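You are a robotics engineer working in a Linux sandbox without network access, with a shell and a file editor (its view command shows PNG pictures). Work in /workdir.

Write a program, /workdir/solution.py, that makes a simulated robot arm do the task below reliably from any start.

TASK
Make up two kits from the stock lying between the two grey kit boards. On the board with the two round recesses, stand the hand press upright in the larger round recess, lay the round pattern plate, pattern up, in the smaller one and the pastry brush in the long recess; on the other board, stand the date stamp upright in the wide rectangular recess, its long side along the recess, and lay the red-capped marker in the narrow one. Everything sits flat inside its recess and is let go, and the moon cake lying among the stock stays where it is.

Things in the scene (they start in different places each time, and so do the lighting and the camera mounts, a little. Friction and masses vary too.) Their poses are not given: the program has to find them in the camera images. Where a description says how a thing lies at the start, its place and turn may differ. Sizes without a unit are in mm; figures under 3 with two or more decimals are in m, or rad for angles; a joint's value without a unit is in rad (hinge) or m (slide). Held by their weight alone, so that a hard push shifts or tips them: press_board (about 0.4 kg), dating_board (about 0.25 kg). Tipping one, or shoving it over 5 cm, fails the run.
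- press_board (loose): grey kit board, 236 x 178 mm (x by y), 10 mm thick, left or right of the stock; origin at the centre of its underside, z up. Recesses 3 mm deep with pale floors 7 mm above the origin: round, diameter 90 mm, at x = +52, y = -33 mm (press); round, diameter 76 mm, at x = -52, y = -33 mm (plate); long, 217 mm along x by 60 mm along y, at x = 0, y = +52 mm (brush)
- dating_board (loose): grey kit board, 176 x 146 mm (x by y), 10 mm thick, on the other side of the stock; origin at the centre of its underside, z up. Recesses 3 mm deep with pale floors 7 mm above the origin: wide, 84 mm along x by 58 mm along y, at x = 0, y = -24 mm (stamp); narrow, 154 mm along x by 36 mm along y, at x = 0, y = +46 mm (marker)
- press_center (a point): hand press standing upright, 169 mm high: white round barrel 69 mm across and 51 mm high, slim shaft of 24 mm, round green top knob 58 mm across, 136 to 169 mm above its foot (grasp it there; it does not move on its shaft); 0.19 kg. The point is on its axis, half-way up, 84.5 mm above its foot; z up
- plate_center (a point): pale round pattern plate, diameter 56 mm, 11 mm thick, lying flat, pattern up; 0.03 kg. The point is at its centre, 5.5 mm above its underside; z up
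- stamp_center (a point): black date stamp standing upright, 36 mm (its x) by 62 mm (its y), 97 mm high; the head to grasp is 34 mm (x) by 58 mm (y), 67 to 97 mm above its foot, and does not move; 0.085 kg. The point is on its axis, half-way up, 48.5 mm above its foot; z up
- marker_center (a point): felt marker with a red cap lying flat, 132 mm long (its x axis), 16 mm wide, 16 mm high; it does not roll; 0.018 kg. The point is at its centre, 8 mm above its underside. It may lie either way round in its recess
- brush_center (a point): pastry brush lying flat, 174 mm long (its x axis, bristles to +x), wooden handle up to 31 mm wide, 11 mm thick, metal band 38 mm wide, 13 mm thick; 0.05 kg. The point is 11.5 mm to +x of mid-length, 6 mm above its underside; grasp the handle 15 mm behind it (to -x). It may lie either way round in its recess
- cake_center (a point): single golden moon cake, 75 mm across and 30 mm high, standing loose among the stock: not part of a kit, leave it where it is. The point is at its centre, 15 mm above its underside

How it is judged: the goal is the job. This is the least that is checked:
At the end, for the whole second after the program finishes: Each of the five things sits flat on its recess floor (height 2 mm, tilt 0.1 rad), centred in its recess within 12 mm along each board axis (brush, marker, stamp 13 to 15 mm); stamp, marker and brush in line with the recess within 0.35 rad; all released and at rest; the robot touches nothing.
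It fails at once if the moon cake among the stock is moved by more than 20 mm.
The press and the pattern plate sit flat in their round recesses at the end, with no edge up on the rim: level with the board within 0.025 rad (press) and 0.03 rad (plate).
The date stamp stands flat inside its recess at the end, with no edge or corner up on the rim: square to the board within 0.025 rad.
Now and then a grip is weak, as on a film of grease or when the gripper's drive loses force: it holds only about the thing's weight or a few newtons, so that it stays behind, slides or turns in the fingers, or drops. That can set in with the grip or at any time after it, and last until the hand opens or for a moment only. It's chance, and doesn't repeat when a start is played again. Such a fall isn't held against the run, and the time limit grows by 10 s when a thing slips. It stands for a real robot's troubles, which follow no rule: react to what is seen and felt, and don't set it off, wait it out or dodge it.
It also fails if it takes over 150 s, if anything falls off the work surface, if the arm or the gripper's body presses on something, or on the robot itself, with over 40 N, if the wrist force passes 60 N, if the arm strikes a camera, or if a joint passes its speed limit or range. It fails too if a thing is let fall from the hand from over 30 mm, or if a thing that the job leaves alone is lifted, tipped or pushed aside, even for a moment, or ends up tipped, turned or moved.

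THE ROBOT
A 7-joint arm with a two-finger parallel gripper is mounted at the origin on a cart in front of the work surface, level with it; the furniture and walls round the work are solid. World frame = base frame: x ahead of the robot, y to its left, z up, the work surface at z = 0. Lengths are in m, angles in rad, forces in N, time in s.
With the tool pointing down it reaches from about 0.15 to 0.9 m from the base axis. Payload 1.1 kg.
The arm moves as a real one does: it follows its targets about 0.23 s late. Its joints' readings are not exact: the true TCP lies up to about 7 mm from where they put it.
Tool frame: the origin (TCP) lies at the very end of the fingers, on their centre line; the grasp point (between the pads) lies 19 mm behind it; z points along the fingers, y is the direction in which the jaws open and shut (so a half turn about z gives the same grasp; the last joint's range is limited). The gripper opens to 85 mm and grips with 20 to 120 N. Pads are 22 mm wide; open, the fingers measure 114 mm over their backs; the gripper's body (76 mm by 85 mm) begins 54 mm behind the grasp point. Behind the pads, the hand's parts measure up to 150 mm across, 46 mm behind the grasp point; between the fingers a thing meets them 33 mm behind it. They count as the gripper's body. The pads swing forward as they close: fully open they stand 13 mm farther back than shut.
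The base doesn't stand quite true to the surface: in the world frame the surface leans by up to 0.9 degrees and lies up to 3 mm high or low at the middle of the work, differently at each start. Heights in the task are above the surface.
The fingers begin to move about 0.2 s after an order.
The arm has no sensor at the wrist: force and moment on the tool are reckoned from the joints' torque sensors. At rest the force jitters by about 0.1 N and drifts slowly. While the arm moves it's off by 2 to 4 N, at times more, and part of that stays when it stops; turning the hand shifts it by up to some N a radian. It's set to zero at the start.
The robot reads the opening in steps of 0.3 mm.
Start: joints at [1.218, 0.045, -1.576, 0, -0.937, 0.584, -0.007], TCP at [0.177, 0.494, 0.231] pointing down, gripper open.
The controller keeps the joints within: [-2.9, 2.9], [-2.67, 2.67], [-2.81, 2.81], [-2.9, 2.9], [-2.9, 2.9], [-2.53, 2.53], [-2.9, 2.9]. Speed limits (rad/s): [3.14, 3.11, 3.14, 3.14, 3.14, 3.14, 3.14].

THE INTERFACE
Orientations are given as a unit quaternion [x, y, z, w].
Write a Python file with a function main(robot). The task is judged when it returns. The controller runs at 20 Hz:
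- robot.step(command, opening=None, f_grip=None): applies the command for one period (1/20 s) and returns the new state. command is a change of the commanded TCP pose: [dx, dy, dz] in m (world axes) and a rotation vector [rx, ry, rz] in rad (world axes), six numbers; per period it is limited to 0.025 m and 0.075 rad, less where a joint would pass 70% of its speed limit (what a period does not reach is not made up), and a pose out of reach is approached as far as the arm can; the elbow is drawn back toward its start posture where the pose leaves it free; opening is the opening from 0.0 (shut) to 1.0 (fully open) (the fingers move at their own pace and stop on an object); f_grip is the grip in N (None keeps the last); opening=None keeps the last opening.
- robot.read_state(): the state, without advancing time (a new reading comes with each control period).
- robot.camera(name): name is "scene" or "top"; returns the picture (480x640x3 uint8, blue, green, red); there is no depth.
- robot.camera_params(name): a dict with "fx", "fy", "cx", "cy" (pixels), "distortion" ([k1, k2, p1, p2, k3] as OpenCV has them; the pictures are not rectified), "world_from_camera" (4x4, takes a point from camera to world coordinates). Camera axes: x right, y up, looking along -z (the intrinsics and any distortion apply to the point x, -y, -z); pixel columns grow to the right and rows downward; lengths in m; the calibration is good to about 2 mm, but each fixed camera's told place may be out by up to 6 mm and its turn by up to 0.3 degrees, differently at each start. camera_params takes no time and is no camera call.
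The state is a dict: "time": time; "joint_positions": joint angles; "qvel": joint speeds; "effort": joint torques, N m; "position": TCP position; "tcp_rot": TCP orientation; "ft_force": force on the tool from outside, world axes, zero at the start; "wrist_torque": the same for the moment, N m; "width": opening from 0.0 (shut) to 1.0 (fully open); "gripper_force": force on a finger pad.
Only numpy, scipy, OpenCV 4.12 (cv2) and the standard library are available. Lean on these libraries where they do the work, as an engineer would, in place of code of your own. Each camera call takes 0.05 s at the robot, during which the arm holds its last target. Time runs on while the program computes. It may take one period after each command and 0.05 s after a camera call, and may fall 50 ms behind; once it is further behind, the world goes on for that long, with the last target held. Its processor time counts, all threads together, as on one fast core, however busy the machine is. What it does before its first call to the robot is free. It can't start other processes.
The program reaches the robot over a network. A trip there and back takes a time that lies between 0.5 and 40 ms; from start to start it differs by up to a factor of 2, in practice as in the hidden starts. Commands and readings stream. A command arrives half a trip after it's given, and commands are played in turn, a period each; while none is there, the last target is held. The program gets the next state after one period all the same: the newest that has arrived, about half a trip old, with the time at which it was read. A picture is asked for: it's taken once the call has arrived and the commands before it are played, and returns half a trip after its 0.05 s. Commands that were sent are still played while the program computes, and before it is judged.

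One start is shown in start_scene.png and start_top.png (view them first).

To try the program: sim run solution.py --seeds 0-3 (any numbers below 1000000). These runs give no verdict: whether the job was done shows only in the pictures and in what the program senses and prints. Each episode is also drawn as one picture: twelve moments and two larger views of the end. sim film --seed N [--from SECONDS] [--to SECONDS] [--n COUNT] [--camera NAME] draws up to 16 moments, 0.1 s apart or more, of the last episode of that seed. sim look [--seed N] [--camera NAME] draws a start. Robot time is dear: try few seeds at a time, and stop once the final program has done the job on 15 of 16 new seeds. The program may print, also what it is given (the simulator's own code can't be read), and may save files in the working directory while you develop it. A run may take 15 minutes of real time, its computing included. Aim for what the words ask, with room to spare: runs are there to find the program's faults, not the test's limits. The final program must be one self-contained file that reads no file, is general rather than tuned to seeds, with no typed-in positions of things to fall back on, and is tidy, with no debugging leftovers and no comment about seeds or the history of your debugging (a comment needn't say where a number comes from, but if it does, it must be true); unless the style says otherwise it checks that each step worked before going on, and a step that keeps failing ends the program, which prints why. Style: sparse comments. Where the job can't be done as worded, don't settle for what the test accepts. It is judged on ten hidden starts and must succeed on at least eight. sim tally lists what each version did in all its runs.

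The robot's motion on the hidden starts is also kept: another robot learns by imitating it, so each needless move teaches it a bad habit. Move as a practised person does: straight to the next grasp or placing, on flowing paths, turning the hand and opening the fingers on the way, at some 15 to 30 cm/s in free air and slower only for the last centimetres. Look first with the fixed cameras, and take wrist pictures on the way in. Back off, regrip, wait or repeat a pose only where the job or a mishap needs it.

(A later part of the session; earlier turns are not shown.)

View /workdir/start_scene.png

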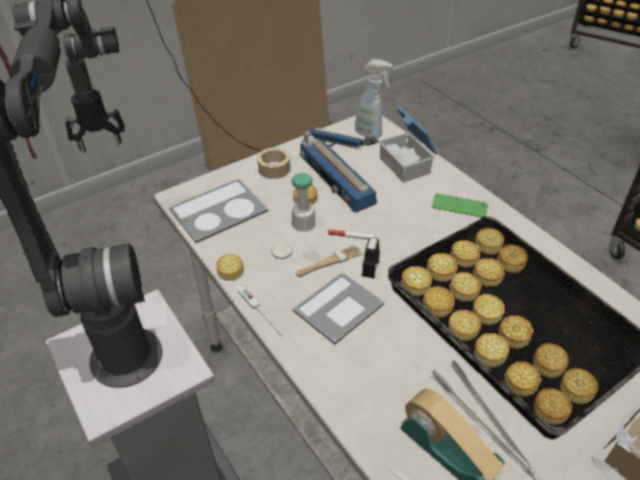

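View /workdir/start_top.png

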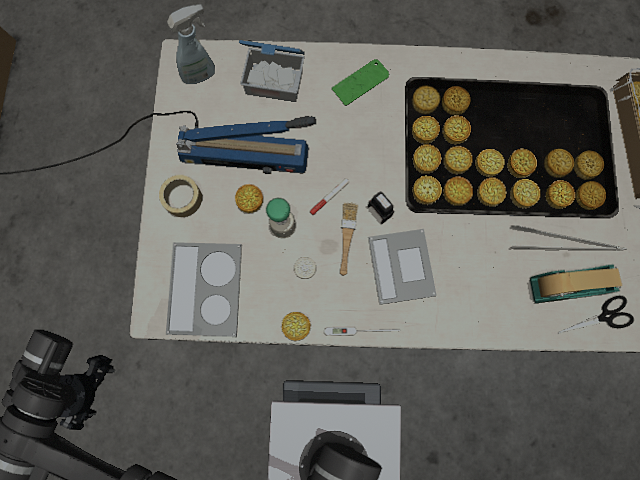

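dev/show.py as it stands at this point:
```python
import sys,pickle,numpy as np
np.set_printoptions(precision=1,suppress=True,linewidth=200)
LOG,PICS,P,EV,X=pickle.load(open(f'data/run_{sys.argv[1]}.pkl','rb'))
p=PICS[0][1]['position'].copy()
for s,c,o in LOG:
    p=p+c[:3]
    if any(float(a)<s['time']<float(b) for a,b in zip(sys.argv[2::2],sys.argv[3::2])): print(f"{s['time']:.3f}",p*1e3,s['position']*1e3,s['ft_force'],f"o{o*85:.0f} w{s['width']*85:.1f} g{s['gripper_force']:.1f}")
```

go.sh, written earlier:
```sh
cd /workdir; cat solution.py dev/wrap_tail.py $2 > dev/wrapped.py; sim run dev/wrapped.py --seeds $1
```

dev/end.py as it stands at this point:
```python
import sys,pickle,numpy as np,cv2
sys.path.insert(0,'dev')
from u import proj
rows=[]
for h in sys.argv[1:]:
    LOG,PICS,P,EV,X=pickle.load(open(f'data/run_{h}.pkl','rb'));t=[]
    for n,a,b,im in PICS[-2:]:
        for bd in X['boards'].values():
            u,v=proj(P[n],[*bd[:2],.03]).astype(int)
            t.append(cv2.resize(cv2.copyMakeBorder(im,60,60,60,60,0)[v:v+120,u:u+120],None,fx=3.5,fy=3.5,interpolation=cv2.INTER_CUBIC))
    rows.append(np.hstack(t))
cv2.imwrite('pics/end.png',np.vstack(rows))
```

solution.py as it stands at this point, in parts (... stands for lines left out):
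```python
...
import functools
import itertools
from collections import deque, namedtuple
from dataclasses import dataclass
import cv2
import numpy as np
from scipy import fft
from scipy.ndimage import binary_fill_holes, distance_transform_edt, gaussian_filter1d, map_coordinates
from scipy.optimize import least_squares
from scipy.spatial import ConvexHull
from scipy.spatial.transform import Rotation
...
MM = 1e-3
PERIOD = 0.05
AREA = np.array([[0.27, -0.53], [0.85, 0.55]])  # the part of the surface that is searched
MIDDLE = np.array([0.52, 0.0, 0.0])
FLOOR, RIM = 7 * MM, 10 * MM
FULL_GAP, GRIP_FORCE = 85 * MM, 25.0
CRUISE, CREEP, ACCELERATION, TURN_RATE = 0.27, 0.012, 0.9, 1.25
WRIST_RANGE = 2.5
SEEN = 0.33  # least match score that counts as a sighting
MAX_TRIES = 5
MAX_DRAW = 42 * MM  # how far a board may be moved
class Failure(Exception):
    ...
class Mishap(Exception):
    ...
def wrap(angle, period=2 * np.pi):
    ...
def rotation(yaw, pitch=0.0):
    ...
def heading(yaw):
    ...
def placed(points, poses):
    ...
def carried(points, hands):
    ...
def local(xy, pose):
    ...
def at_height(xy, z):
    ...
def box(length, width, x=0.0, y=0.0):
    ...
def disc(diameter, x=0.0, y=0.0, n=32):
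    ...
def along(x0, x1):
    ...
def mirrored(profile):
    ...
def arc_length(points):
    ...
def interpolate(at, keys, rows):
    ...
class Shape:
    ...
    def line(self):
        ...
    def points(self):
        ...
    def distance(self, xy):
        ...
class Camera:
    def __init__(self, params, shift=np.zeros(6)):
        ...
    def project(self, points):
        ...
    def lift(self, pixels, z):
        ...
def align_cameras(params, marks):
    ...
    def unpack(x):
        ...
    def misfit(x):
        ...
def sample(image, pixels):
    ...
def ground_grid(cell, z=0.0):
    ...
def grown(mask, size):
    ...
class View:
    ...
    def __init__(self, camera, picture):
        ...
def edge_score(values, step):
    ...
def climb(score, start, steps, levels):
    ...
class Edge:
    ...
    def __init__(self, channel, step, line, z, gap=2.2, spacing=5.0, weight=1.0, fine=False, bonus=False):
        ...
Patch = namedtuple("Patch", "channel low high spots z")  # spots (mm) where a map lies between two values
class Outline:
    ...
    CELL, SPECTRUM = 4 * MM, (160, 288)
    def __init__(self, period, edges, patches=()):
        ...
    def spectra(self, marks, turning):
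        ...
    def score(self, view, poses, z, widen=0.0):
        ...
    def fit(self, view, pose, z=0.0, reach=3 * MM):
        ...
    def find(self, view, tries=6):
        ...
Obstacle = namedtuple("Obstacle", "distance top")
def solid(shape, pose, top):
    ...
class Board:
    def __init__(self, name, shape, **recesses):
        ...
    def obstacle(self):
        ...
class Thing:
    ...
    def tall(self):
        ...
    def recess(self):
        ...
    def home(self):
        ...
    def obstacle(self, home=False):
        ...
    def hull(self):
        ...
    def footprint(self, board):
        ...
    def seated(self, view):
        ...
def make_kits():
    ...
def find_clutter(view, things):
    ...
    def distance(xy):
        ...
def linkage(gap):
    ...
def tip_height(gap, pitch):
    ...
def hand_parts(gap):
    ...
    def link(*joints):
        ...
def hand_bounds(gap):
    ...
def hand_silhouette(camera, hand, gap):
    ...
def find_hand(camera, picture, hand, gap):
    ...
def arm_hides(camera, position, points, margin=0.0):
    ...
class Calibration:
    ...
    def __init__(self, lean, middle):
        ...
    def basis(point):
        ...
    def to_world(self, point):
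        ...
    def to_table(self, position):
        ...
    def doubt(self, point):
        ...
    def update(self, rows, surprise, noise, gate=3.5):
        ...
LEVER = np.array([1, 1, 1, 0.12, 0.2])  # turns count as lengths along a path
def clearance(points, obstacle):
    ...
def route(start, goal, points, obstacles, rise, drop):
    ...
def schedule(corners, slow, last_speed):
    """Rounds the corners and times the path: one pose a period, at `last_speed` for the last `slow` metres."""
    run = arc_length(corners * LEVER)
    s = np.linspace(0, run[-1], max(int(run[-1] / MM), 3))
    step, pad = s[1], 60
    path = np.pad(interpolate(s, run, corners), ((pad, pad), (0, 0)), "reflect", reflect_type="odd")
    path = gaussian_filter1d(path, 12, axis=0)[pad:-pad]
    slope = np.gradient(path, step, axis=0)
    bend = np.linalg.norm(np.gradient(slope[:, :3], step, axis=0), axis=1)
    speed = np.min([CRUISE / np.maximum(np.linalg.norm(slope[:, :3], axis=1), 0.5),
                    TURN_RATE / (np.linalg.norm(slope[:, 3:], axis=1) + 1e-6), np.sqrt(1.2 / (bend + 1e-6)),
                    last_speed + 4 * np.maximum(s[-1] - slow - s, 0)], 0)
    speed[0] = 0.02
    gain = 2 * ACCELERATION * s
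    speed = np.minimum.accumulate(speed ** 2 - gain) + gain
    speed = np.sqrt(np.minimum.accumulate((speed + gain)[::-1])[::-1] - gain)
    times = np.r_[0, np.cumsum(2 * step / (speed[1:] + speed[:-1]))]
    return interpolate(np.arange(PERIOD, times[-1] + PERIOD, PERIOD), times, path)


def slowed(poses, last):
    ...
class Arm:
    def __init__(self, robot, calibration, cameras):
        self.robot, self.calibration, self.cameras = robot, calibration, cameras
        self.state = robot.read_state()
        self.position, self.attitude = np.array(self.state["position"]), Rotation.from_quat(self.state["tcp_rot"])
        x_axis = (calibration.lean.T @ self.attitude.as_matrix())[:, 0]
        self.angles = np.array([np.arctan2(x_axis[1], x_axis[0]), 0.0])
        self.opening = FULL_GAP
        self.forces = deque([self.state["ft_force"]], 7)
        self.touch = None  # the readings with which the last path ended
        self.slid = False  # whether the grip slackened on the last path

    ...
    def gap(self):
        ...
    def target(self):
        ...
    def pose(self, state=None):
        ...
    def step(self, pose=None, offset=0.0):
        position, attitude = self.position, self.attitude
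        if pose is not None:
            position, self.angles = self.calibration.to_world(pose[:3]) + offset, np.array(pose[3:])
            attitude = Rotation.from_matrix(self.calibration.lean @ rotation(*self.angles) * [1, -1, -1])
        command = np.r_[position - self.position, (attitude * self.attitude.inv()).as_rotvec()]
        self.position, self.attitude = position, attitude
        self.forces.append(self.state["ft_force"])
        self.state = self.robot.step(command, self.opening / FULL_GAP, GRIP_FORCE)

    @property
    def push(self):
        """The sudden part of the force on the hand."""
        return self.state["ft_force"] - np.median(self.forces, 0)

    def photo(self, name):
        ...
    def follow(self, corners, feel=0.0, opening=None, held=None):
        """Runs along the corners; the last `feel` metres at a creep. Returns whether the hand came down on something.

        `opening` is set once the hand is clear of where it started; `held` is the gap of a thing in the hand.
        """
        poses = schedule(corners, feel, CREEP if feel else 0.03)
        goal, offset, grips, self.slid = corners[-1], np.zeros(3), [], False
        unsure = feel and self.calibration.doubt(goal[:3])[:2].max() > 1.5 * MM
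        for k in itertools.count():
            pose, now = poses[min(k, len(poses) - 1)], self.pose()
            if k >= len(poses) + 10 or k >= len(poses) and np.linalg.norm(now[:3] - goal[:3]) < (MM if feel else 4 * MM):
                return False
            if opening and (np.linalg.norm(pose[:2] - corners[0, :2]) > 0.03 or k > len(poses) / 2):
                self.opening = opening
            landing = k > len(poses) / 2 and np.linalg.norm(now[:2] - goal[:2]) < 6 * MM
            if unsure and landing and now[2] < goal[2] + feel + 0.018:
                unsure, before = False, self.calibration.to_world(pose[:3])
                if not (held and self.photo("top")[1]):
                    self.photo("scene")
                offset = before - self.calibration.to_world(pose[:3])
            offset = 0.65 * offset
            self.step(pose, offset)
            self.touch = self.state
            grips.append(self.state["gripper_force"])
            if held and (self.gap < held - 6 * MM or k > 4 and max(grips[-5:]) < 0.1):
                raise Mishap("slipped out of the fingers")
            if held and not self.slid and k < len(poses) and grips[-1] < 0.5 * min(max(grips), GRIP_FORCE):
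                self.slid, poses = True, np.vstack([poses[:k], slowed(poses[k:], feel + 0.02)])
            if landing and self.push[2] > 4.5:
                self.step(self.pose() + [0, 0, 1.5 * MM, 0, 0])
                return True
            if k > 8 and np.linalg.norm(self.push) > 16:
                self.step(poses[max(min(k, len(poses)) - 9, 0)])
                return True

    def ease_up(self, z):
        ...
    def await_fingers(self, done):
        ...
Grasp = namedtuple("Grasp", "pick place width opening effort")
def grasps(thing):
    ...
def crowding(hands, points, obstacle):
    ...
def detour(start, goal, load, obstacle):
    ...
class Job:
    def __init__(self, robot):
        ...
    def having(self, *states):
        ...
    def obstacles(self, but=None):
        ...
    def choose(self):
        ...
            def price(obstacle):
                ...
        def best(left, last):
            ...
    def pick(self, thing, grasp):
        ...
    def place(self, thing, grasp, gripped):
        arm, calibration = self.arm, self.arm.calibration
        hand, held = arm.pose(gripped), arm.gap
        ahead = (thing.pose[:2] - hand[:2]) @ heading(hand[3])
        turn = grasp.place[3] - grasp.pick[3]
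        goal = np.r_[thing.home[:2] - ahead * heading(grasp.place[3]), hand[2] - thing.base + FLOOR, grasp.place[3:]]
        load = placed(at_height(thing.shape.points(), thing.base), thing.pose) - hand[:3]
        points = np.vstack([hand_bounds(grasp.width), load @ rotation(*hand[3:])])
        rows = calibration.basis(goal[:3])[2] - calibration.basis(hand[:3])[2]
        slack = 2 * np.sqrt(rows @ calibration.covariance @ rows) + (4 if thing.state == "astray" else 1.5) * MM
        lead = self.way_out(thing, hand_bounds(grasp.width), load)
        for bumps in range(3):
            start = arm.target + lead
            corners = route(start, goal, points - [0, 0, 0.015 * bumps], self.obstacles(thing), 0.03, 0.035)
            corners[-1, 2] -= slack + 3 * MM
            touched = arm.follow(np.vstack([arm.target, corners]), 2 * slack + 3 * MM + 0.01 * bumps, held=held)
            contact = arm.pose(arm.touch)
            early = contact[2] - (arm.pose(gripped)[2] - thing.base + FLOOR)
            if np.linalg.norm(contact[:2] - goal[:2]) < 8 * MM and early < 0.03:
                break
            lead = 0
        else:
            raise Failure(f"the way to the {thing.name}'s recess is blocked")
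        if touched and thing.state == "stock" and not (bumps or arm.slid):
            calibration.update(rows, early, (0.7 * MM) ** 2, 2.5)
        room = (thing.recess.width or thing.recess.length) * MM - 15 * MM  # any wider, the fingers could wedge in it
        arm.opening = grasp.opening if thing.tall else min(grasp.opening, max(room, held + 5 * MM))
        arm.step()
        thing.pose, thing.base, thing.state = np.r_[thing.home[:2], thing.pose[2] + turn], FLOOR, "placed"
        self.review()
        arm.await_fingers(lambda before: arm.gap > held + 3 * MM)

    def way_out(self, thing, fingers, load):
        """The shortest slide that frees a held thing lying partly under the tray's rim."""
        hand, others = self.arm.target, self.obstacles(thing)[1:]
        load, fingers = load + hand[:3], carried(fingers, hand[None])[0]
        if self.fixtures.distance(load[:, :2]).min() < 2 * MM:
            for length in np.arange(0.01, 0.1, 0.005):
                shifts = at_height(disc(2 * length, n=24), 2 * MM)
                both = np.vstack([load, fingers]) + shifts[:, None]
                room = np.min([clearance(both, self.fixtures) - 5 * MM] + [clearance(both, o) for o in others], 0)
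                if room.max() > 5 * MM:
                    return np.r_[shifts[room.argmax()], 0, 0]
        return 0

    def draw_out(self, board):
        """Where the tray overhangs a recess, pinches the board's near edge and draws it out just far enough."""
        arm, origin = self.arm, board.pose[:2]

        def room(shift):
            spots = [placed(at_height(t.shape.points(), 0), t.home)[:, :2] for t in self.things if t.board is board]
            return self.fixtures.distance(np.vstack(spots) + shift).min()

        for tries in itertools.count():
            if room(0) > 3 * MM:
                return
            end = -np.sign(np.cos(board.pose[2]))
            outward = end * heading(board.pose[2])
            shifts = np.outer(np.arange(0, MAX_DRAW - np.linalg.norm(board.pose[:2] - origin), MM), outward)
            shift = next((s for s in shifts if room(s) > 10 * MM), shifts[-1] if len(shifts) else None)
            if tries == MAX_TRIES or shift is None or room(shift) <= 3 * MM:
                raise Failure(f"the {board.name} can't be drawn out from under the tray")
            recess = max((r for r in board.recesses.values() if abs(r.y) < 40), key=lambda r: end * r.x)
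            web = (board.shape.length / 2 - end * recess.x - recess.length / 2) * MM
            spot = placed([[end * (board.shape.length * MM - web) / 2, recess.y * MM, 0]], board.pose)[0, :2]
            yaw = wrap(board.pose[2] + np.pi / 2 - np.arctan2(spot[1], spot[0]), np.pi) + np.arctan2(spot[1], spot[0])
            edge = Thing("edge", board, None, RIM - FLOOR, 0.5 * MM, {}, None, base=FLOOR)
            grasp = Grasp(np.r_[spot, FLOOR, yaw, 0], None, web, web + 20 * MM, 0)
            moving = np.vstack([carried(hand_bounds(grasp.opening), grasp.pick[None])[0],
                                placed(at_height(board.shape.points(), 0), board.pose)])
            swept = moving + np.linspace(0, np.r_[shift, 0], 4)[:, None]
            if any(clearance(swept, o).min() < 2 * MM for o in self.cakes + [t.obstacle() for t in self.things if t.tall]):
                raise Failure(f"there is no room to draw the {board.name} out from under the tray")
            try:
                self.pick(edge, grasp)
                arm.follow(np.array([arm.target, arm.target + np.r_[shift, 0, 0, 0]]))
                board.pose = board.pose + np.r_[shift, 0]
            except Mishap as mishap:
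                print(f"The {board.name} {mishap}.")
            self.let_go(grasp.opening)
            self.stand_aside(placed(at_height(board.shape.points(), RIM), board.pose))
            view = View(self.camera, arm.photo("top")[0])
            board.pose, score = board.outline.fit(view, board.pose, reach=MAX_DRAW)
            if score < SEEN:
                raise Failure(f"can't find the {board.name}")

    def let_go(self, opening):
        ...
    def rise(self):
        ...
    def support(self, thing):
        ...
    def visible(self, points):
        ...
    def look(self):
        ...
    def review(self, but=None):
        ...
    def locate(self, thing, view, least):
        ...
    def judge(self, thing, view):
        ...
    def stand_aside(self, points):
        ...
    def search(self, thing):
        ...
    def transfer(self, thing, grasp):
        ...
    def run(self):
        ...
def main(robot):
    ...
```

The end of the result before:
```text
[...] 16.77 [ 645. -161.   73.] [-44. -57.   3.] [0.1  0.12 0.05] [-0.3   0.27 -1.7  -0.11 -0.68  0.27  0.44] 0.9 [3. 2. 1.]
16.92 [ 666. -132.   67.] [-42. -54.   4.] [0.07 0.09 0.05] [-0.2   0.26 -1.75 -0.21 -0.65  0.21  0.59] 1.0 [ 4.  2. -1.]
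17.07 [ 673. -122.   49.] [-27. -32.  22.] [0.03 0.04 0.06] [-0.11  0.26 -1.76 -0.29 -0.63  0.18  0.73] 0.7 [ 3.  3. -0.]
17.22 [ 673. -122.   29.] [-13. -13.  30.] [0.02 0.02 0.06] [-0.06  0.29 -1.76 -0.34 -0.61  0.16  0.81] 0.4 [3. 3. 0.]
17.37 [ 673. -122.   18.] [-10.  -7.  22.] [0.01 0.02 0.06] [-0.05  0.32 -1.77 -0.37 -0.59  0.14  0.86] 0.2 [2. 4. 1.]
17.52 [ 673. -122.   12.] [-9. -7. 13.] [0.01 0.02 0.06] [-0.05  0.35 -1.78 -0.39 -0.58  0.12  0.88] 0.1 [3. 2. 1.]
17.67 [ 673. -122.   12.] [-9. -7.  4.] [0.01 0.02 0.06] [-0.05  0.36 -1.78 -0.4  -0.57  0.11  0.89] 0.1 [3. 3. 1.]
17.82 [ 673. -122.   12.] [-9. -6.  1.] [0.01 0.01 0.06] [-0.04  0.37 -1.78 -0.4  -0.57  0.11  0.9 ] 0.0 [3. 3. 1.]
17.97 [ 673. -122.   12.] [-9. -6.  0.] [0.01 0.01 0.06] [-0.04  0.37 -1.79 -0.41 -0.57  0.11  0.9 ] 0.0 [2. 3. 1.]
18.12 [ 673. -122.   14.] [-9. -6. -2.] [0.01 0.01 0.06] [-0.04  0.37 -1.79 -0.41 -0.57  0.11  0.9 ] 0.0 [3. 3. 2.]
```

```bash
cd /workdir && export OMP_NUM_THREADS=1 OPENBLAS_NUM_THREADS=1; python3 - <<'E'
s=open('solution.py').read()
def rep(a,b):
    global s
    assert s.count(a)==1,(s.count(a),a)
    s=s.replace(a,b)
rep('''    speed = np.min([CRUISE / np.maximum(np.linalg.norm(slope[:, :3], axis=1), 0.5),
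                    TURN_RATE / (np.linalg.norm(slope[:, 3:], axis=1) + 1e-6), np.sqrt(1.2 / (bend + 1e-6)),
''','''    swing = np.gradient(np.arctan2(path[:, 1], path[:, 0]), step)
    wrist = np.abs(slope[:, 3] - swing) * (1 + 1.5 * np.abs(path[:, 4])) + 1.5 * np.abs(slope[:, 4])
    turn = np.maximum(np.linalg.norm(slope[:, 3:], axis=1), 0.8 * wrist)
    speed = np.min([CRUISE / np.maximum(np.linalg.norm(slope[:, :3], axis=1), 0.5),
                    TURN_RATE / (turn + 1e-6), np.sqrt(1.2 / (bend + 1e-6)),
''')
rep('''        self.state = self.robot.step(command, self.opening / FULL_GAP, GRIP_FORCE)
''','''        self.state = self.robot.step(command, self.opening / FULL_GAP, GRIP_FORCE)
        self.resting = self.resting + 1 if np.abs(command).max() < 1e-4 else 0
        if self.resting > 8 and np.linalg.norm(self.state["ft_force"]) < 10:
            # The controller drops motion that a joint can't make in time, so the target may not be where it was sent.
            position, attitude = np.array(self.state["position"]), Rotation.from_quat(self.state["tcp_rot"])
            if np.linalg.norm(position - self.position) > 3 * MM or (attitude * self.attitude.inv()).magnitude() > 0.02:
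                self.position, self.attitude, self.resting = position, attitude, 0
''')
rep("        self.opening = FULL_GAP\n","        self.opening, self.resting = FULL_GAP, 0\n")
rep("k >= len(poses) + 10 or","k >= len(poses) + 20 or")
open('solution.py','w').write(s)
E
cat > dev/t16.py <<'E'
import pickle,numpy as np,sys
from scipy.spatial.transform import Rotation as R
for h in sys.argv[1:]:
    LOG,PICS,P,EV,X=pickle.load(open(f'data/run_{h}.pkl','rb'))
    p=PICS[0][1]['position'].copy();A=R.from_quat(PICS[0][1]['tcp_rot']);n=0;e=[(0,0)]
    for s,c,o in LOG:
        p=p+c[:3];A=R.from_rotvec(c[3:])*A;n=n+1 if abs(c).max()<1e-4 else 0
        if n>8: e.append((np.linalg.norm(s['position']-p)*1e3,(R.from_quat(s['tcp_rot'])*A.inv()).magnitude()))
    Q=np.array([s['joint_positions'] for s,c,o in LOG]);V=np.array([s['qvel'] for s,c,o in LOG])
    print(h,np.max(e,0).round(3),abs(V).max(0).round(1),abs(Q).max(0).round(1))
E
python3 dev/t16.py 0d0807 a80f52 28b5ac 172ec4 559d4f; bash dev/go.sh 13,18
```

```text
0d0807 [1.362 0.002] [0.7 0.6 0.5 0.  0.3 0.3 1.6] [1.2 0.6 2.  0.  0.9 0.6 1.5]
a80f52 [1.274 0.003] [0.6 0.5 0.5 0.  0.2 0.3 1.4] [1.2 0.5 2.  0.  0.9 0.6 1.8]
28b5ac [2.277 0.004] [0.6 0.5 0.5 0.  0.2 0.3 1.1] [1.2 0.6 1.9 0.  0.9 0.6 2.1]
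172ec4 [1.492 0.002] [0.8 0.5 0.6 0.  0.2 0.4 1.1] [1.2 0.6 2.2 0.  0.9 0.7 1.3]
559d4f [1.488 0.003] [0.7 0.3 0.4 0.  0.2 0.3 1.3] [1.2 0.5 2.1 0.  0.9 0.7 1.7]
seed 13: ran (39.28 s, 0.68 s of it while the program computed)
  peaks (forces smoothed over 0.04 s; joint_speed as a share of its limit): {'wrist_N': 19.56, 'joint_speed': 0.62}
  printed:
    Both kits are made up. Seen off centre, in mm: marker 1.4, brush 1.5, plate 4.0, stamp 2.0, press 4.1.
    log f3b1bd
seed 18: ran (38.59 s, 0.68 s of it while the program computed)
  peaks (forces smoothed over 0.04 s; joint_speed as a share of its limit): {'wrist_N': 23.84, 'joint_speed': 0.48}
  printed:
    Both kits are made up. Seen off centre, in mm: marker 3.8, brush 1.9, plate 2.7, stamp 1.2, press 1.5.
    log ce1650
seed 13 drawn, picture: /workdir/pics/film_35_13.png
seed 18 drawn, picture: /workdir/pics/film_35_18.png
2 run
```

```bash
cd /workdir && for h in f3b1bd ce1650; do grep -v -E "hand|cal|way_out 0" data/run_$h.txt; done; python3 dev/t16.py f3b1bd ce1650; python3 dev/end.py f3b1bd ce1650 172ec4
```

View /workdir/pics/end.png

```text
0.00 draw_out [ 464.88 -274.75    6.19]
0.00 draw_out [464.5  326.38   6.08]
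0.00 choose plate [ 0.63  0.06 -0.    1.26  0.  ] [ 0.41 -0.3   0.01  1.26  0.  ]
5.81 follow (True, '')
6.57 pick gap 54.7 f 26 off [ 2.36  1.37  0.15  0.31 -1.54]
10.53 follow (True, '')
10.79 choose brush [ 0.67 -0.12  0.01 -0.74 -0.45] [ 0.47 -0.22  0.02 -0.1  -0.45]
14.49 follow (False, '')
14.95 pick gap 27.2 f 24 off [ 0.79 -0.53  0.93  0.27 -1.9 ]
14.95 judge plate done [1.13 3.88] 0.098
14.95 way_out [ 0. 45.  2.  0.  0.]
17.81 follow (True, '')
18.07 choose marker [ 0.54 -0.12  0.   -0.29  0.  ] [ 0.47  0.37  0.01 -0.2   0.  ]
19.77 follow (False, '')
20.23 pick gap 14.6 f 27 off [ 0.37 -0.42  0.47 -0.04 -1.39]
24.19 follow (True, '')
24.24 judge brush done [ 1.53 -0.23] 0.010
24.45 choose press [ 0.64  0.21  0.13 -0.31  0.  ] [ 0.51 -0.31  0.14 -0.31  0.  ]
26.60 follow (False, '')
27.11 pick gap 54.4 f 26 off [ 0.35  0.66  1.09 -0.07 -1.3 ]
27.11 judge marker done [0.95 0.96] 0.000
30.42 follow (True, '')
30.68 choose stamp [ 0.45 -0.04  0.07  0.46  0.  ] [ 0.46  0.3   0.07 -0.2   0.  ]
32.98 follow (False, '')
33.43 pick gap 33.5 f 26 off [ 0.54 -0.09  0.51 -0.1  -1.63]
33.43 judge press done [ 0.81 -4.06] 0.098
36.24 follow (True, '')
37.80 follow (False, '')
37.80 stand_aside [ 0.47  0.41  0.13 -0.2   0.  ]
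37.80 judge stamp done [1.69 1.11] -0.018
0.00 draw_out [ 446.13 -286.5     6.11]
0.00 draw_out [431.13 400.38   0.03]
0.00 choose plate [ 0.44  0.01 -0.    1.26  0.  ] [ 0.39 -0.31  0.01  1.26  0.  ]
5.31 follow (True, '')
6.07 pick gap 54.7 f 26 off [ 1.16  1.66  0.16 -0.02 -1.07]
10.10 follow (True, 'SLID')
10.36 choose brush [ 0.63 -0.11  0.    1.94  0.  ] [ 0.45 -0.24  0.01 -0.17  0.  ]
12.66 follow (False, '')
13.12 pick gap 28.8 f 25 off [ 0.59 -1.46  0.48  0.25  0.87]
13.12 judge plate done [-0.82  2.52] 0.171
13.12 way_out [73.61 42.5   2.    0.    0.  ]
17.46 follow (True, '')
17.72 choose press [ 0.61  0.06  0.13 -0.31  0.  ] [ 0.49 -0.33  0.14 -0.31  0.  ]
20.17 follow (False, '')
20.68 pick gap 54.7 f 26 off [ 1.11  0.14  1.07  0.17 -2.25]
20.68 judge brush done [ 1.67 -0.85] -0.010
23.65 follow (True, '')
23.92 choose marker [0.54 0.1  0.   1.37 0.  ] [0.43 0.45 0.01 0.03 0.  ]
26.77 follow (False, '')
27.23 pick gap 14.6 f 27 off [ 0.57  0.    0.79 -0.21 -0.86]
27.23 judge press done [1.48 0.26] 0.171
30.46 follow (True, '')
30.72 choose stamp [0.57 0.23 0.07 0.54 0.  ] [0.43 0.38 0.07 0.03 0.  ]
32.77 follow (False, '')
33.23 pick gap 33.5 f 26 off [ 0.48  0.35  0.91  0.06 -1.76]
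33.23 judge marker done [3.76 0.25] 0.007
35.55 follow (True, '')
37.11 follow (False, '')
37.11 stand_aside [0.4  0.48 0.13 0.03 0.  ]
37.11 judge stamp done [ 1.11 -0.41] -0.036
f3b1bd [1.227 0.002] [0.8 0.5 0.7 0.9 0.2 0.6 1.9] [1.2 0.5 2.2 0.5 0.9 0.7 1.9]
ce1650 [1.32  0.002] [0.7 0.4 0.5 0.  0.2 0.3 1.5] [1.2 0.6 2.1 0.  0.9 0.6 2.1]
```

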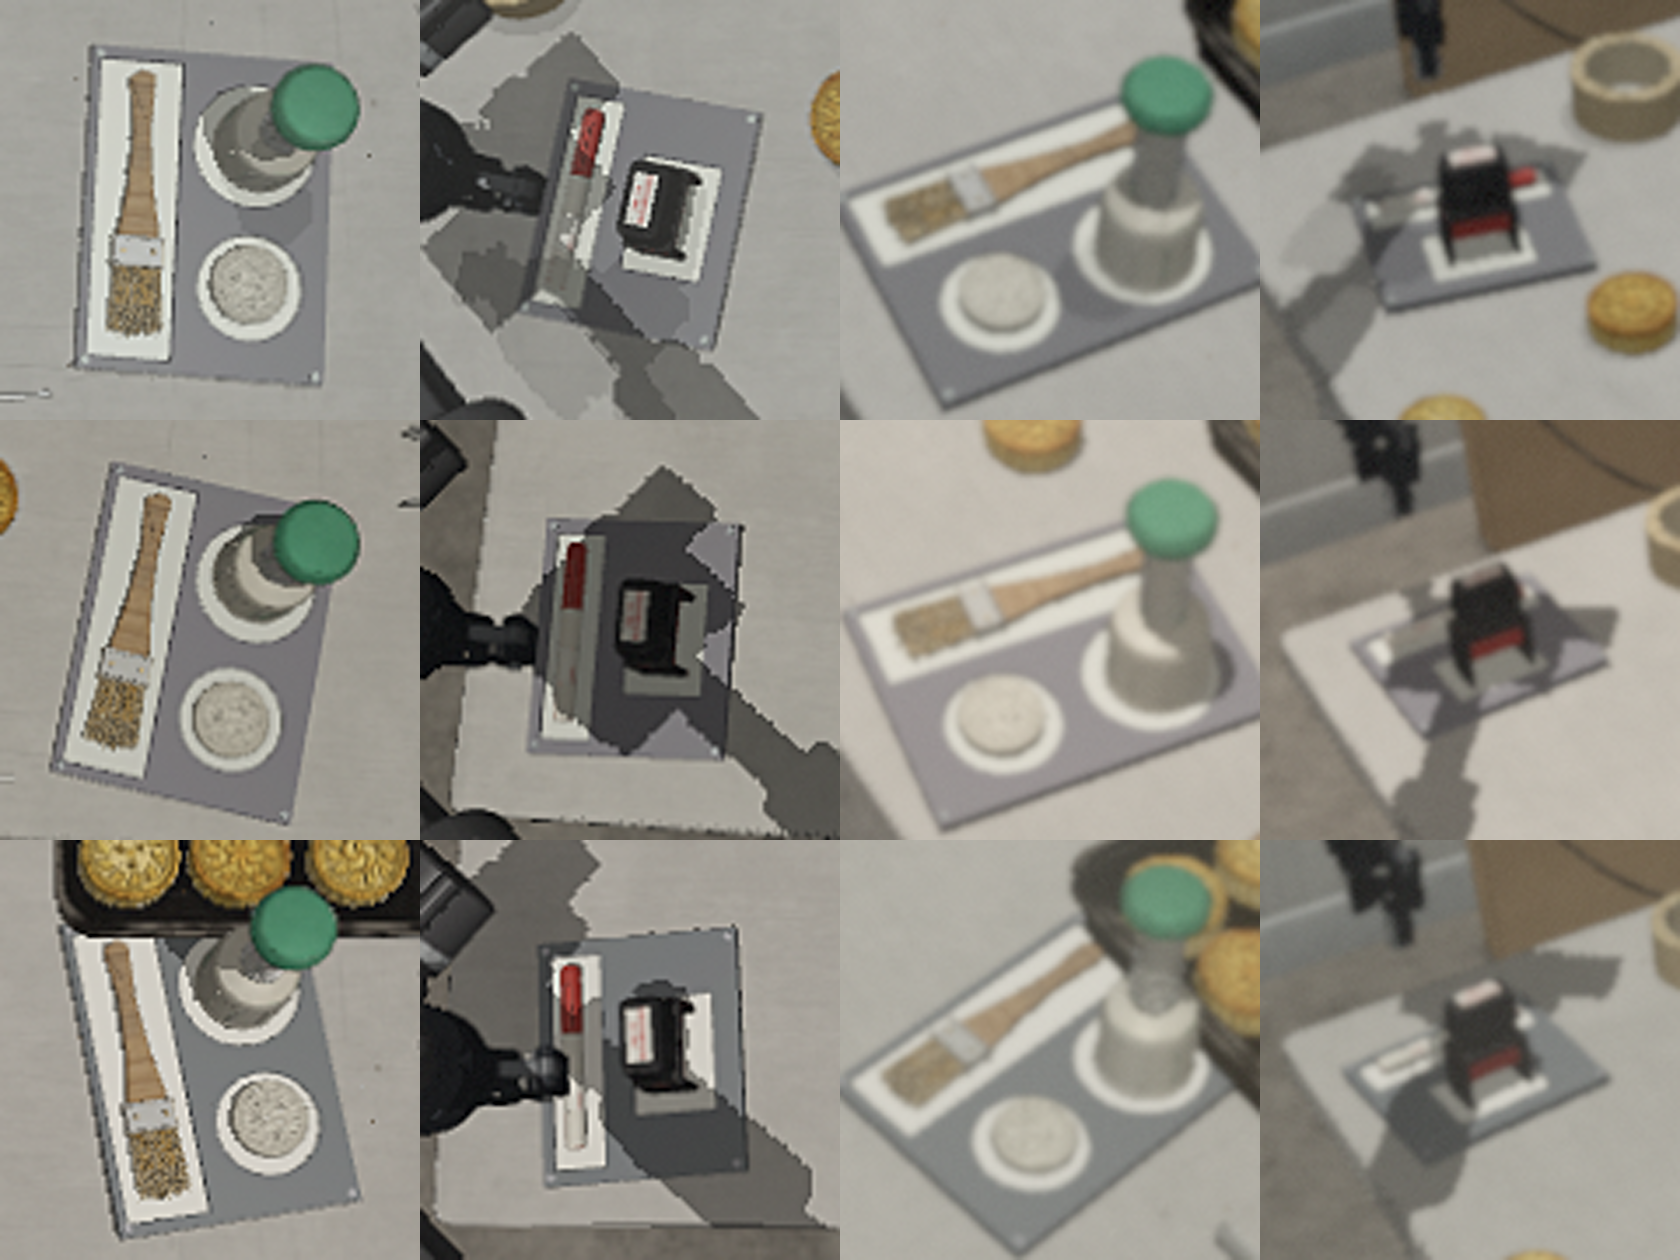

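```bash
cd /workdir && export OMP_NUM_THREADS=1 OPENBLAS_NUM_THREADS=1; python3 dev/show.py ce1650 6 9 | awk '{printf "%s %s %s | ", $1,$(NF-1),$NF}'; echo; python3 - <<'E'
s=open('solution.py').read()
old=s[s.index("    def way_out("):s.index("    def draw_out(")]
s=s.replace(old,'''    def way_out(self, thing, points):
        """The shortest slide that frees a held thing lying partly under the tray's rim; `points` are on it and the hand."""
        points, others = carried(points, self.arm.target[None]), self.obstacles(thing)[1:]
        if clearance(points, self.fixtures)[0] < 2 * MM and not thing.tall:
            free = np.ones(25, bool)
            for length in np.arange(0.01, 0.1, 0.005):
                shifts = at_height(disc(2 * length, n=24), 2 * MM)
                moved = points + shifts[:, None]
                for obstacle in others:
                    free &= clearance(moved, obstacle) > min(6 * MM, clearance(points, obstacle)[0] - MM)
                room = np.where(free, clearance(moved, self.fixtures), 0)
                if room.max() > 8 * MM:
                    return np.r_[shifts[room.argmax()], 0, 0]
        return 0

''')
s=s.replace("self.way_out(thing, hand_bounds(grasp.width), load)","self.way_out(thing, points)")
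open('solution.py','w').write(s)
E
cat > dev/drop.py <<'E'
CUR = {}
_pl = Job.place
def pl(s, t, g, gr):
    CUR.update(t=t, job=s, n=0 if t.tries == 1 else 99, held=s.arm.gap)
    try: return _pl(s, t, g, gr)
    finally: CUR.clear()
Job.place = pl
AT = dict(plate=0.09, brush=0.075, marker=0.15, stamp=0.13, press=0.11)
def HOOK(s, o):
    if CUR and CUR['n'] < 5:
        if CUR['n'] or np.linalg.norm(CUR['job'].arm.target[:2] - CUR['t'].home[:2]) < AT[CUR['t'].name] + 0.09:
            CUR['n'] += 1
            if CUR['n'] == 1: ev('DROP', CUR['t'].name)
            return min(1, (CUR['held'] + 0.012) / 0.085)
    return o
E
bash dev/go.sh 2,5 dev/drop.py
```

```text
6.017 w54.7 g26.4 | 6.067 w54.7 g26.4 | 6.183 w54.7 g26.4 | 6.233 w55.0 g15.3 | 6.283 w55.4 g8.5 | 6.333 w55.7 g6.8 | 6.383 w55.7 g6.8 | 6.433 w55.7 g6.7 | 6.483 w55.7 g6.6 | 6.533 w55.7 g6.6 | 6.583 w55.7 g6.6 | 6.633 w55.7 g6.6 | 6.683 w55.7 g6.6 | 6.733 w55.7 g6.6 | 6.783 w55.7 g6.6 | 6.833 w55.7 g6.6 | 6.883 w55.7 g6.6 | 6.933 w55.7 g6.6 | 6.983 w55.7 g6.6 | 7.033 w55.7 g6.6 | 7.083 w55.7 g6.6 | 7.133 w55.7 g6.6 | 7.183 w55.7 g6.6 | 7.233 w55.7 g6.6 | 7.283 w55.7 g6.6 | 7.333 w55.7 g6.6 | 7.383 w55.7 g6.6 | 7.433 w55.7 g6.6 | 7.483 w55.7 g6.6 | 7.533 w55.7 g6.6 | 7.583 w55.7 g6.6 | 7.633 w55.7 g6.6 | 7.683 w55.7 g6.6 | 7.733 w55.7 g6.6 | 7.783 w55.7 g6.6 | 7.833 w55.7 g6.6 | 7.883 w55.7 g6.6 | 7.933 w55.7 g6.6 | 7.983 w55.7 g6.6 | 8.033 w55.7 g6.6 | 8.083 w55.7 g6.6 | 8.133 w55.7 g6.6 | 8.183 w55.7 g6.6 | 8.233 w55.7 g6.6 | 8.283 w55.7 g6.6 | 8.333 w55.7 g6.6 | 8.383 w55.7 g6.6 | 8.433 w55.7 g6.6 | 8.483 w55.7 g6.6 | 8.600 w55.7 g6.6 | 8.650 w55.7 g6.6 | 8.700 w55.7 g6.6 | 8.750 w55.7 g6.6 | 8.800 w55.7 g6.6 | 8.850 w55.7 g6.6 | 8.900 w55.7 g6.6 | 8.950 w55.7 g6.6 | 
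seed 2: ran (60.99 s, 1.38 s of it while the program computed)
  peaks (forces smoothed over 0.04 s; joint_speed as a share of its limit): {'wrist_N': 21.68, 'joint_speed': 0.48}
  printed:
    The marker slipped out of the fingers; looking for it again.
    The brush slipped out of the fingers; looking for it again.
    The plate slipped out of the fingers; looking for it again.
    The press slipped out of the fingers; looking for it again.
    The stamp slipped out of the fingers; looking for it again.
    Stopped: can't find the stamp the right way up.
    log 4eafb0
seed 5: ran (79.03 s, 2.17 s of it while the program computed)
  peaks (forces smoothed over 0.04 s; joint_speed as a share of its limit): {'wrist_N': 16.86, 'joint_speed': 0.45}
  printed:
    The brush slipped out of the fingers; looking for it again.
    The plate slipped out of the fingers; looking for it again.
    The brush slipped out of the fingers; looking for it again.
    The marker slipped out of the fingers; looking for it again.
    The stamp slipped out of the fingers; looking for it again.
    The stamp wasn't caught by the fingers; looking for it again.
    The stamp wasn't caught by the fingers; looking for it again.
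    The stamp wasn't caught by the fingers; looking for it again.
    The stamp wasn't caught by the fingers; looking for it again.
    Stopped: the stamp isn't in its recess after 5 tries.
    log f9267a
seed 2 drawn, picture: /workdir/pics/film_37_2.png
seed 5 drawn, picture: /workdir/pics/film_37_5.png
2 run
```

View /workdir/pics/film_37_2.png

View /workdir/pics/film_37_5.png

```bash
cd /workdir && for h in 4eafb0 f9267a; do grep -v -E "hand|cal|way_out 0" data/run_$h.txt; done
```

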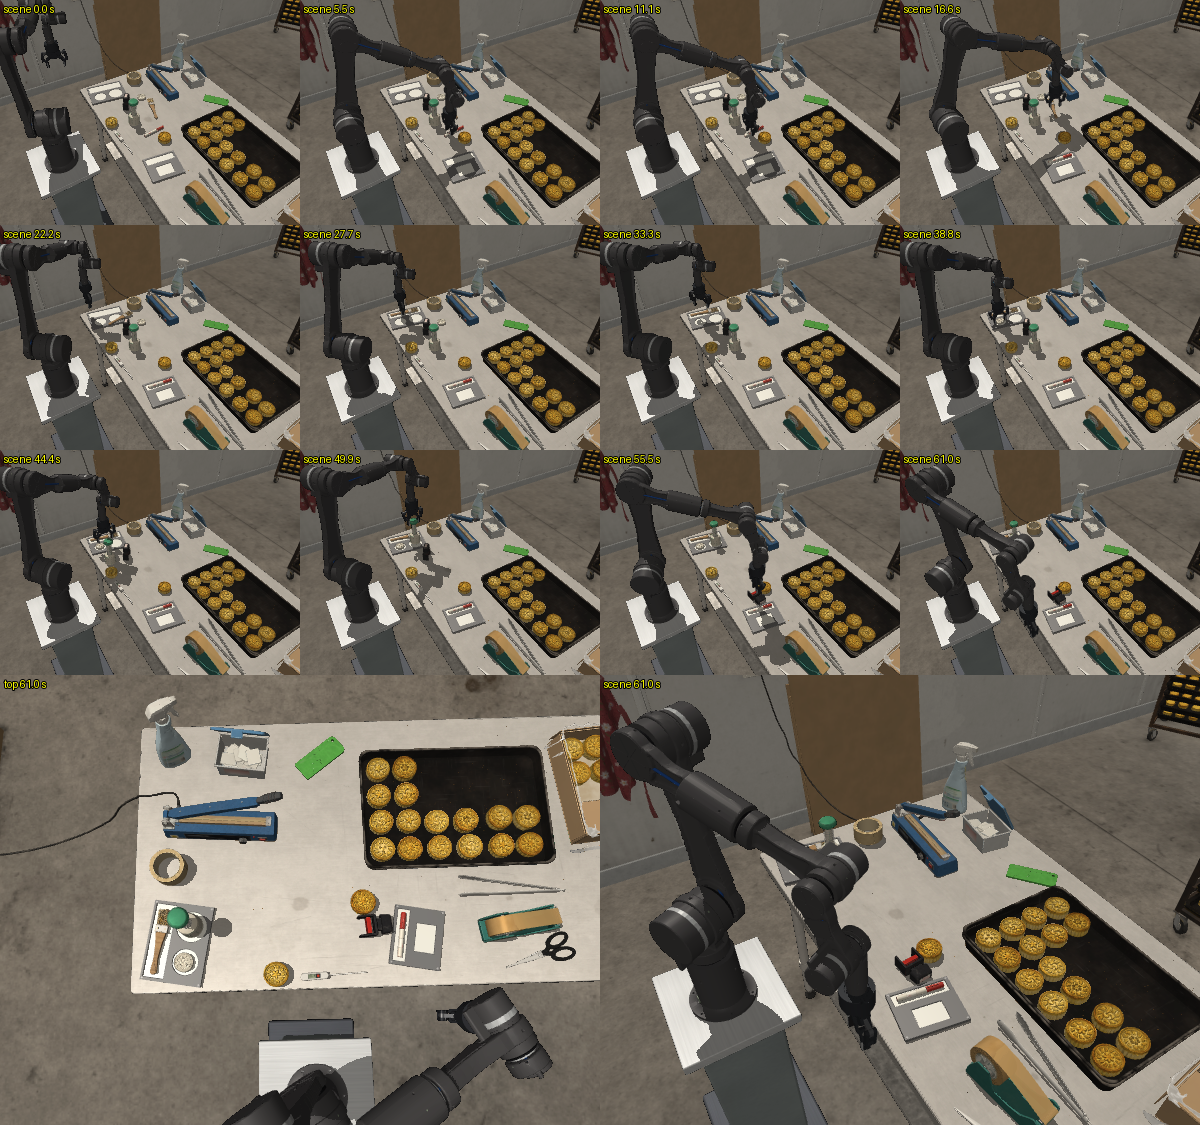

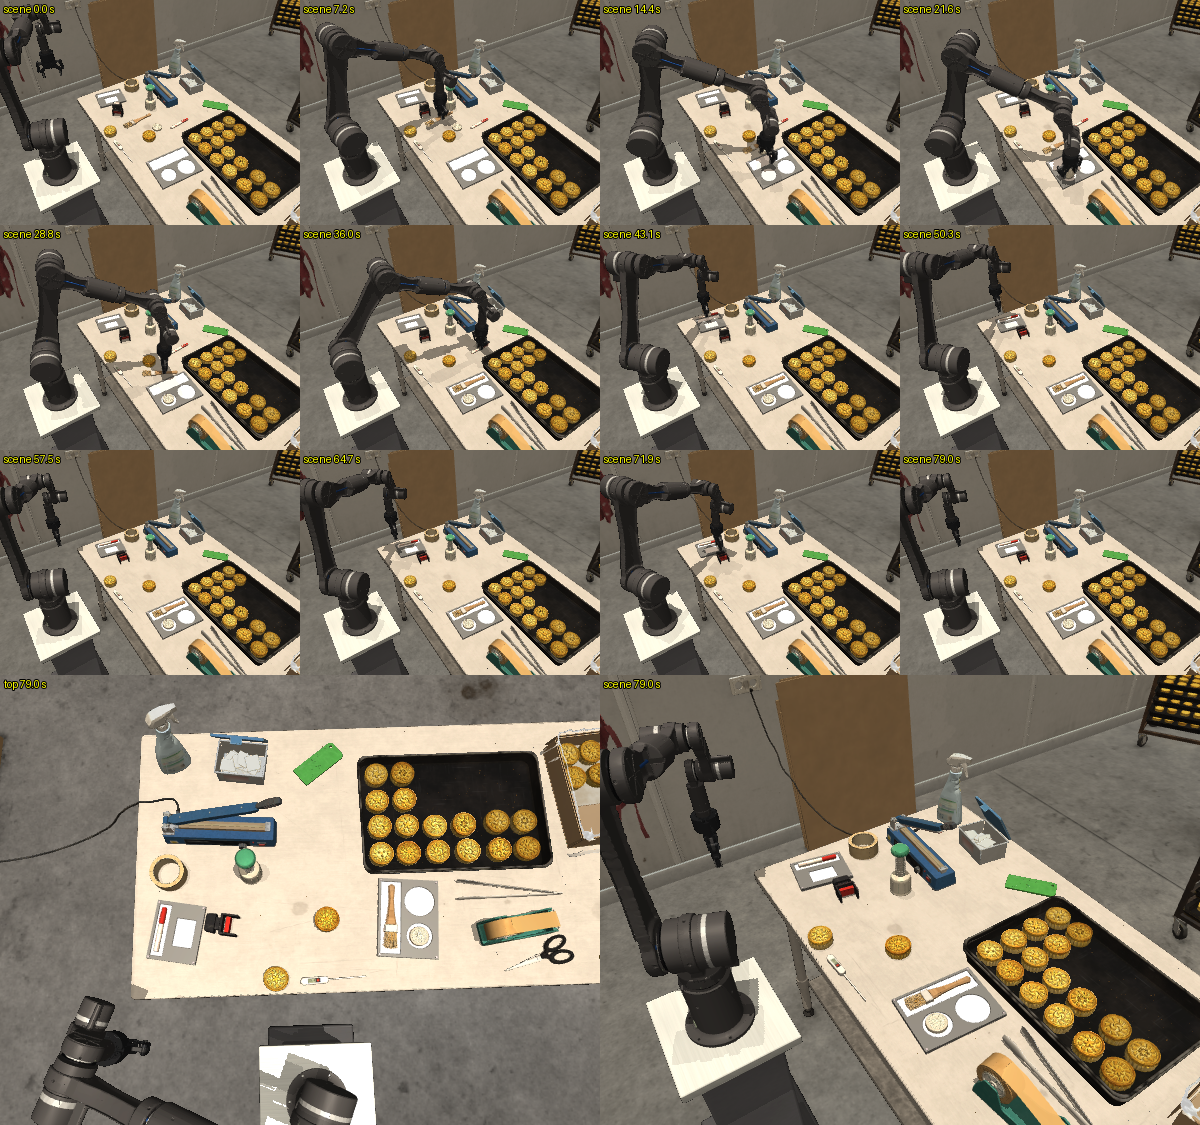

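```text
0.00 draw_out [437.5  395.13   6.12]
0.00 draw_out [ 432.13 -306.      6.11]
0.00 choose marker [ 0.49 -0.08  0.    0.04  0.  ] [ 0.41 -0.26  0.01 -0.17  0.  ]
6.65 follow (True, '')
7.37 pick gap 14.6 f 28 off [ 1.3   0.26 -0.16  0.03 -2.65]
7.37 DROP marker
9.53 follow (False, '')
9.53 stand_aside [ 0.48 -0.25  0.09  0.03  0.  ]
9.53 judge marker stock [ 47.9 196.8] 0.242
9.53 choose marker [ 0.49 -0.08  0.    0.07  0.  ] [ 0.41 -0.26  0.01 -0.17  0.  ]
11.23 follow (False, '')
11.70 pick gap 14.6 f 28 off [ 0.5  -0.1   0.76 -0.07 -1.6 ]
14.22 follow (True, '')
14.48 choose brush [0.62 0.09 0.   1.24 0.  ] [ 0.43  0.45  0.01 -0.17  0.  ]
17.08 follow (False, '')
17.50 pick gap 26.8 f 24 off [-0.12  0.12  0.82 -0.11 -0.95]
17.50 judge marker done [1.85 0.32] 0.007
18.87 DROP brush
21.52 follow (False, '')
21.52 stand_aside [ 0.33  0.48  0.09 -0.07  0.  ]
21.52 judge brush astray [  83.18 -103.41] 0.378
21.52 judge marker done [1.48 0.26] 0.015
21.52 choose brush [0.5  0.33 0.01 0.21 0.  ] [ 0.43  0.45  0.01 -0.17  0.  ]
24.31 follow (True, '')
25.07 pick gap 26.8 f 25 off [-1.04  0.3  -0.03  0.73  0.49]
27.32 follow (True, '')
27.58 choose plate [ 0.61  0.23 -0.    0.63  0.  ] [0.38 0.37 0.01 0.63 0.  ]
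29.68 follow (False, '')
30.19 pick gap 54.7 f 27 off [-0.05  0.44  0.88  1.07 -0.79]
30.19 judge brush done [-0.49  0.68] 0.000
30.85 DROP plate
32.75 follow (False, '')
32.75 stand_aside [0.4  0.42 0.09 0.63 0.  ]
32.75 judge plate astray [148.19 -72.38] 0.167
32.75 judge marker done [1.48 0.26] 0.015
32.75 choose plate [ 0.51  0.28 -0.    1.57  0.  ] [0.38 0.37 0.01 1.57 0.  ]
35.33 follow (True, '')
36.03 pick gap 55.0 f 26 off [-0.94  0.12 -0.23  0.97  0.47]
38.54 follow (True, '')
38.80 choose press [0.46 0.05 0.13 1.57 0.  ] [0.48 0.35 0.14 1.57 0.  ]
41.20 follow (False, '')
41.71 pick gap 54.4 f 25 off [ 0.05  0.33  0.58  0.75 -0.06]
41.71 judge brush done [-1.6   0.49] 0.000
41.71 judge plate done [-2.04  0.8 ] 0.167
42.62 DROP press
45.62 follow (False, '')
45.62 stand_aside [0.41 0.36 0.18 1.57 0.  ]
45.62 judge press stock [ -79.58 -154.93] 0.167
45.62 judge marker done [1.48 0.26] 0.015
45.62 choose press [0.38 0.21 0.13 1.57 0.  ] [0.48 0.35 0.14 1.57 0.  ]
48.08 follow (False, '')
48.59 pick gap 54.4 f 25 off [ 1.14  2.69 -0.82  0.11 -0.43]
50.60 follow (True, '')
50.87 choose stamp [0.48 0.2  0.07 0.87 0.  ] [ 0.43 -0.33  0.07 -0.17  0.  ]
52.77 follow (False, '')
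53.23 pick gap 33.5 f 27 off [ 0.44 -0.36  0.1   0.34  0.13]
54.70 DROP stamp
56.50 follow (False, '')
56.50 stand_aside [ 0.46 -0.29  0.12 -0.06  0.  ]
57.73 follow (False, '')
57.73 stand_aside [ 0.47 -0.41  0.12 -0.06  0.  ]
59.46 follow (False, '')
59.46 stand_aside [ 0.21 -0.36  0.12 -0.06  0.  ]
0.00 draw_out [ 500.25 -293.87    6.19]
0.00 draw_out [481.63 390.63   6.1 ]
0.00 choose brush [0.53 0.1  0.   0.04 0.  ] [ 0.52 -0.24  0.01 -0.09  0.  ]
5.86 follow (True, '')
6.62 pick gap 27.2 f 25 off [ 0.09 -2.01 -0.18 -1.48 -3.03]
7.58 DROP brush
9.68 follow (False, '')
9.68 stand_aside [ 0.53 -0.33  0.09 -0.08  0.  ]
9.68 judge brush stock [ -2.63 111.17] 0.049
9.68 judge stamp stock [  34.9  -176.12] -0.029
9.68 choose plate [ 0.59 -0.01 -0.    0.    0.  ] [ 0.45 -0.32  0.01  0.    0.  ]
11.98 follow (False, '')
12.45 pick gap 54.7 f 26 off [ 0.25 -0.36  0.68 -0.07 -1.6 ]
13.46 DROP plate
15.41 follow (False, '')
15.41 stand_aside [ 0.43 -0.32  0.09  0.    0.  ]
15.41 judge plate astray [ 55.6  149.29] 0.090
15.41 choose plate [ 0.51 -0.18 -0.   -1.57  0.  ] [ 0.45 -0.32  0.01 -1.57  0.  ]
18.60 follow (True, '')
19.37 pick gap 54.7 f 26 off [-3.11 -4.05 -2.25  0.83  4.07]
21.77 follow (True, '')
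22.03 choose brush [ 0.54 -0.13  0.01 -0.04  0.45] [ 0.53 -0.24  0.02 -0.09  0.45]
24.58 follow (False, '')
25.05 pick gap 20.5 f 20 off [ 0.87 -0.37  1.1  -0.01 -1.63]
25.05 judge plate done [-2.07  2.07] 0.090
27.42 follow (False, '')
27.42 stand_aside [ 0.53 -0.33  0.09 -0.05  0.  ]
27.42 judge brush astray [-5.63 91.57] -0.442
27.42 choose brush [ 0.52 -0.16  0.   -0.53  0.  ] [ 0.52 -0.24  0.01 -0.09  0.  ]
30.10 follow (True, '')
30.82 pick gap 27.2 f 25 off [-0.21  0.09 -0.22  0.26  0.23]
30.82 judge plate done [-2.07  2.07] 0.090
32.93 follow (True, '')
33.20 choose marker [ 0.72 -0.06  0.    0.08  0.  ] [ 0.49  0.44  0.01 -0.18  0.  ]
35.25 follow (False, '')
35.71 pick gap 14.6 f 27 off [ 0.27 -0.68  0.61  0.35 -0.91]
35.71 judge brush done [ 0.44 -0.71] 0.000
37.58 DROP marker
39.52 follow (False, '')
39.52 stand_aside [ 0.47  0.41  0.1  -0.16  0.  ]
39.52 judge marker stock [ -30.12 -189.49] 0.291
39.52 judge brush done [ 0.07 -0.75] 0.000
39.52 judge plate done [-2.07  2.07] 0.090
39.52 choose marker [0.41 0.25 0.   0.11 0.  ] [ 0.48  0.44  0.01 -0.18  0.  ]
41.28 follow (False, '')
41.74 pick gap 14.6 f 28 off [ 0.39  0.12  0.62  0.43 -1.32]
44.01 follow (True, '')
44.27 choose stamp [ 0.48  0.19  0.07 -0.21  0.  ] [ 0.48  0.37  0.07 -0.18  0.  ]
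46.33 follow (False, '')
46.79 pick gap 33.5 f 27 off [ 0.46  0.11  0.7   0.11 -1.26]
46.79 DROP stamp
48.90 follow (False, '')
48.90 stand_aside [ 0.47  0.35  0.1  -0.21  0.  ]
50.07 follow (False, '')
50.07 stand_aside [ 0.43  0.44  0.1  -0.21  0.  ]
50.07 judge stamp stock [ 30.35 -88.59] 0.006
50.07 judge brush done [ 0.07 -0.75] 0.000
50.07 judge plate done [-2.07  2.07] 0.090
50.07 choose stamp [ 0.49  0.27  0.07 -0.18  0.  ] [ 0.48  0.37  0.07 -0.17  0.  ]
51.84 follow (False, '')
54.60 follow (False, '')
54.60 stand_aside [ 0.47  0.41  0.12 -0.18  0.  ]
55.91 follow (False, '')
55.91 stand_aside [ 0.33  0.48  0.12 -0.18  0.  ]
57.23 follow (False, '')
57.23 stand_aside [ 0.18  0.47  0.12 -0.18  0.  ]
57.23 judge stamp stock [ 28.68 -90.57] -0.011
57.23 judge marker done [2.22 0.38] -0.007
57.23 judge brush done [ 0.07 -0.75] 0.000
57.23 judge plate done [-2.07  2.07] 0.090
57.23 choose stamp [ 0.49  0.27  0.07 -0.18  0.  ] [ 0.48  0.37  0.07 -0.17  0.  ]
59.71 follow (False, '')
62.47 follow (False, '')
62.47 stand_aside [ 0.47  0.41  0.12 -0.18  0.  ]
63.79 follow (False, '')
63.79 stand_aside [ 0.33  0.48  0.12 -0.18  0.  ]
63.79 judge stamp stock [ 28.74 -90.94] -0.011
63.79 judge marker done [2.22 0.38] 0.000
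63.79 judge brush done [ 0.44 -0.71] 0.000
63.79 judge plate done [-2.07  2.07] 0.090
63.79 choose stamp [ 0.49  0.27  0.07 -0.18  0.  ] [ 0.48  0.37  0.07 -0.17  0.  ]
65.87 follow (False, '')
68.62 follow (False, '')
68.62 stand_aside [ 0.47  0.41  0.12 -0.18  0.  ]
69.94 follow (False, '')
69.94 stand_aside [ 0.33  0.48  0.12 -0.18  0.  ]
69.94 judge stamp stock [ 28.68 -90.57] -0.011
69.94 judge marker done [2.22 0.38] 0.000
69.94 judge brush done [ 0.44 -0.71] 0.000
69.94 judge plate done [-2.07  2.07] 0.090
69.94 choose stamp [ 0.49  0.27  0.07 -0.18  0.  ] [ 0.48  0.37  0.07 -0.17  0.  ]
72.03 follow (False, '')
74.78 follow (False, '')
74.78 stand_aside [ 0.47  0.41  0.12 -0.18  0.  ]
76.10 follow (False, '')
76.10 stand_aside [ 0.33  0.48  0.12 -0.18  0.  ]
77.42 follow (False, '')
77.42 stand_aside [ 0.18  0.47  0.12 -0.18  0.  ]
77.42 judge stamp stock [ 28.74 -90.94] -0.011
77.42 judge marker done [2.22 0.38] -0.007
77.42 judge brush done [ 0.07 -0.75] 0.000
77.42 judge plate done [-2.07  2.07] 0.090
77.42 choose stamp [ 0.49  0.27  0.07 -0.18  0.  ] [ 0.48  0.37  0.07 -0.17  0.  ]
```

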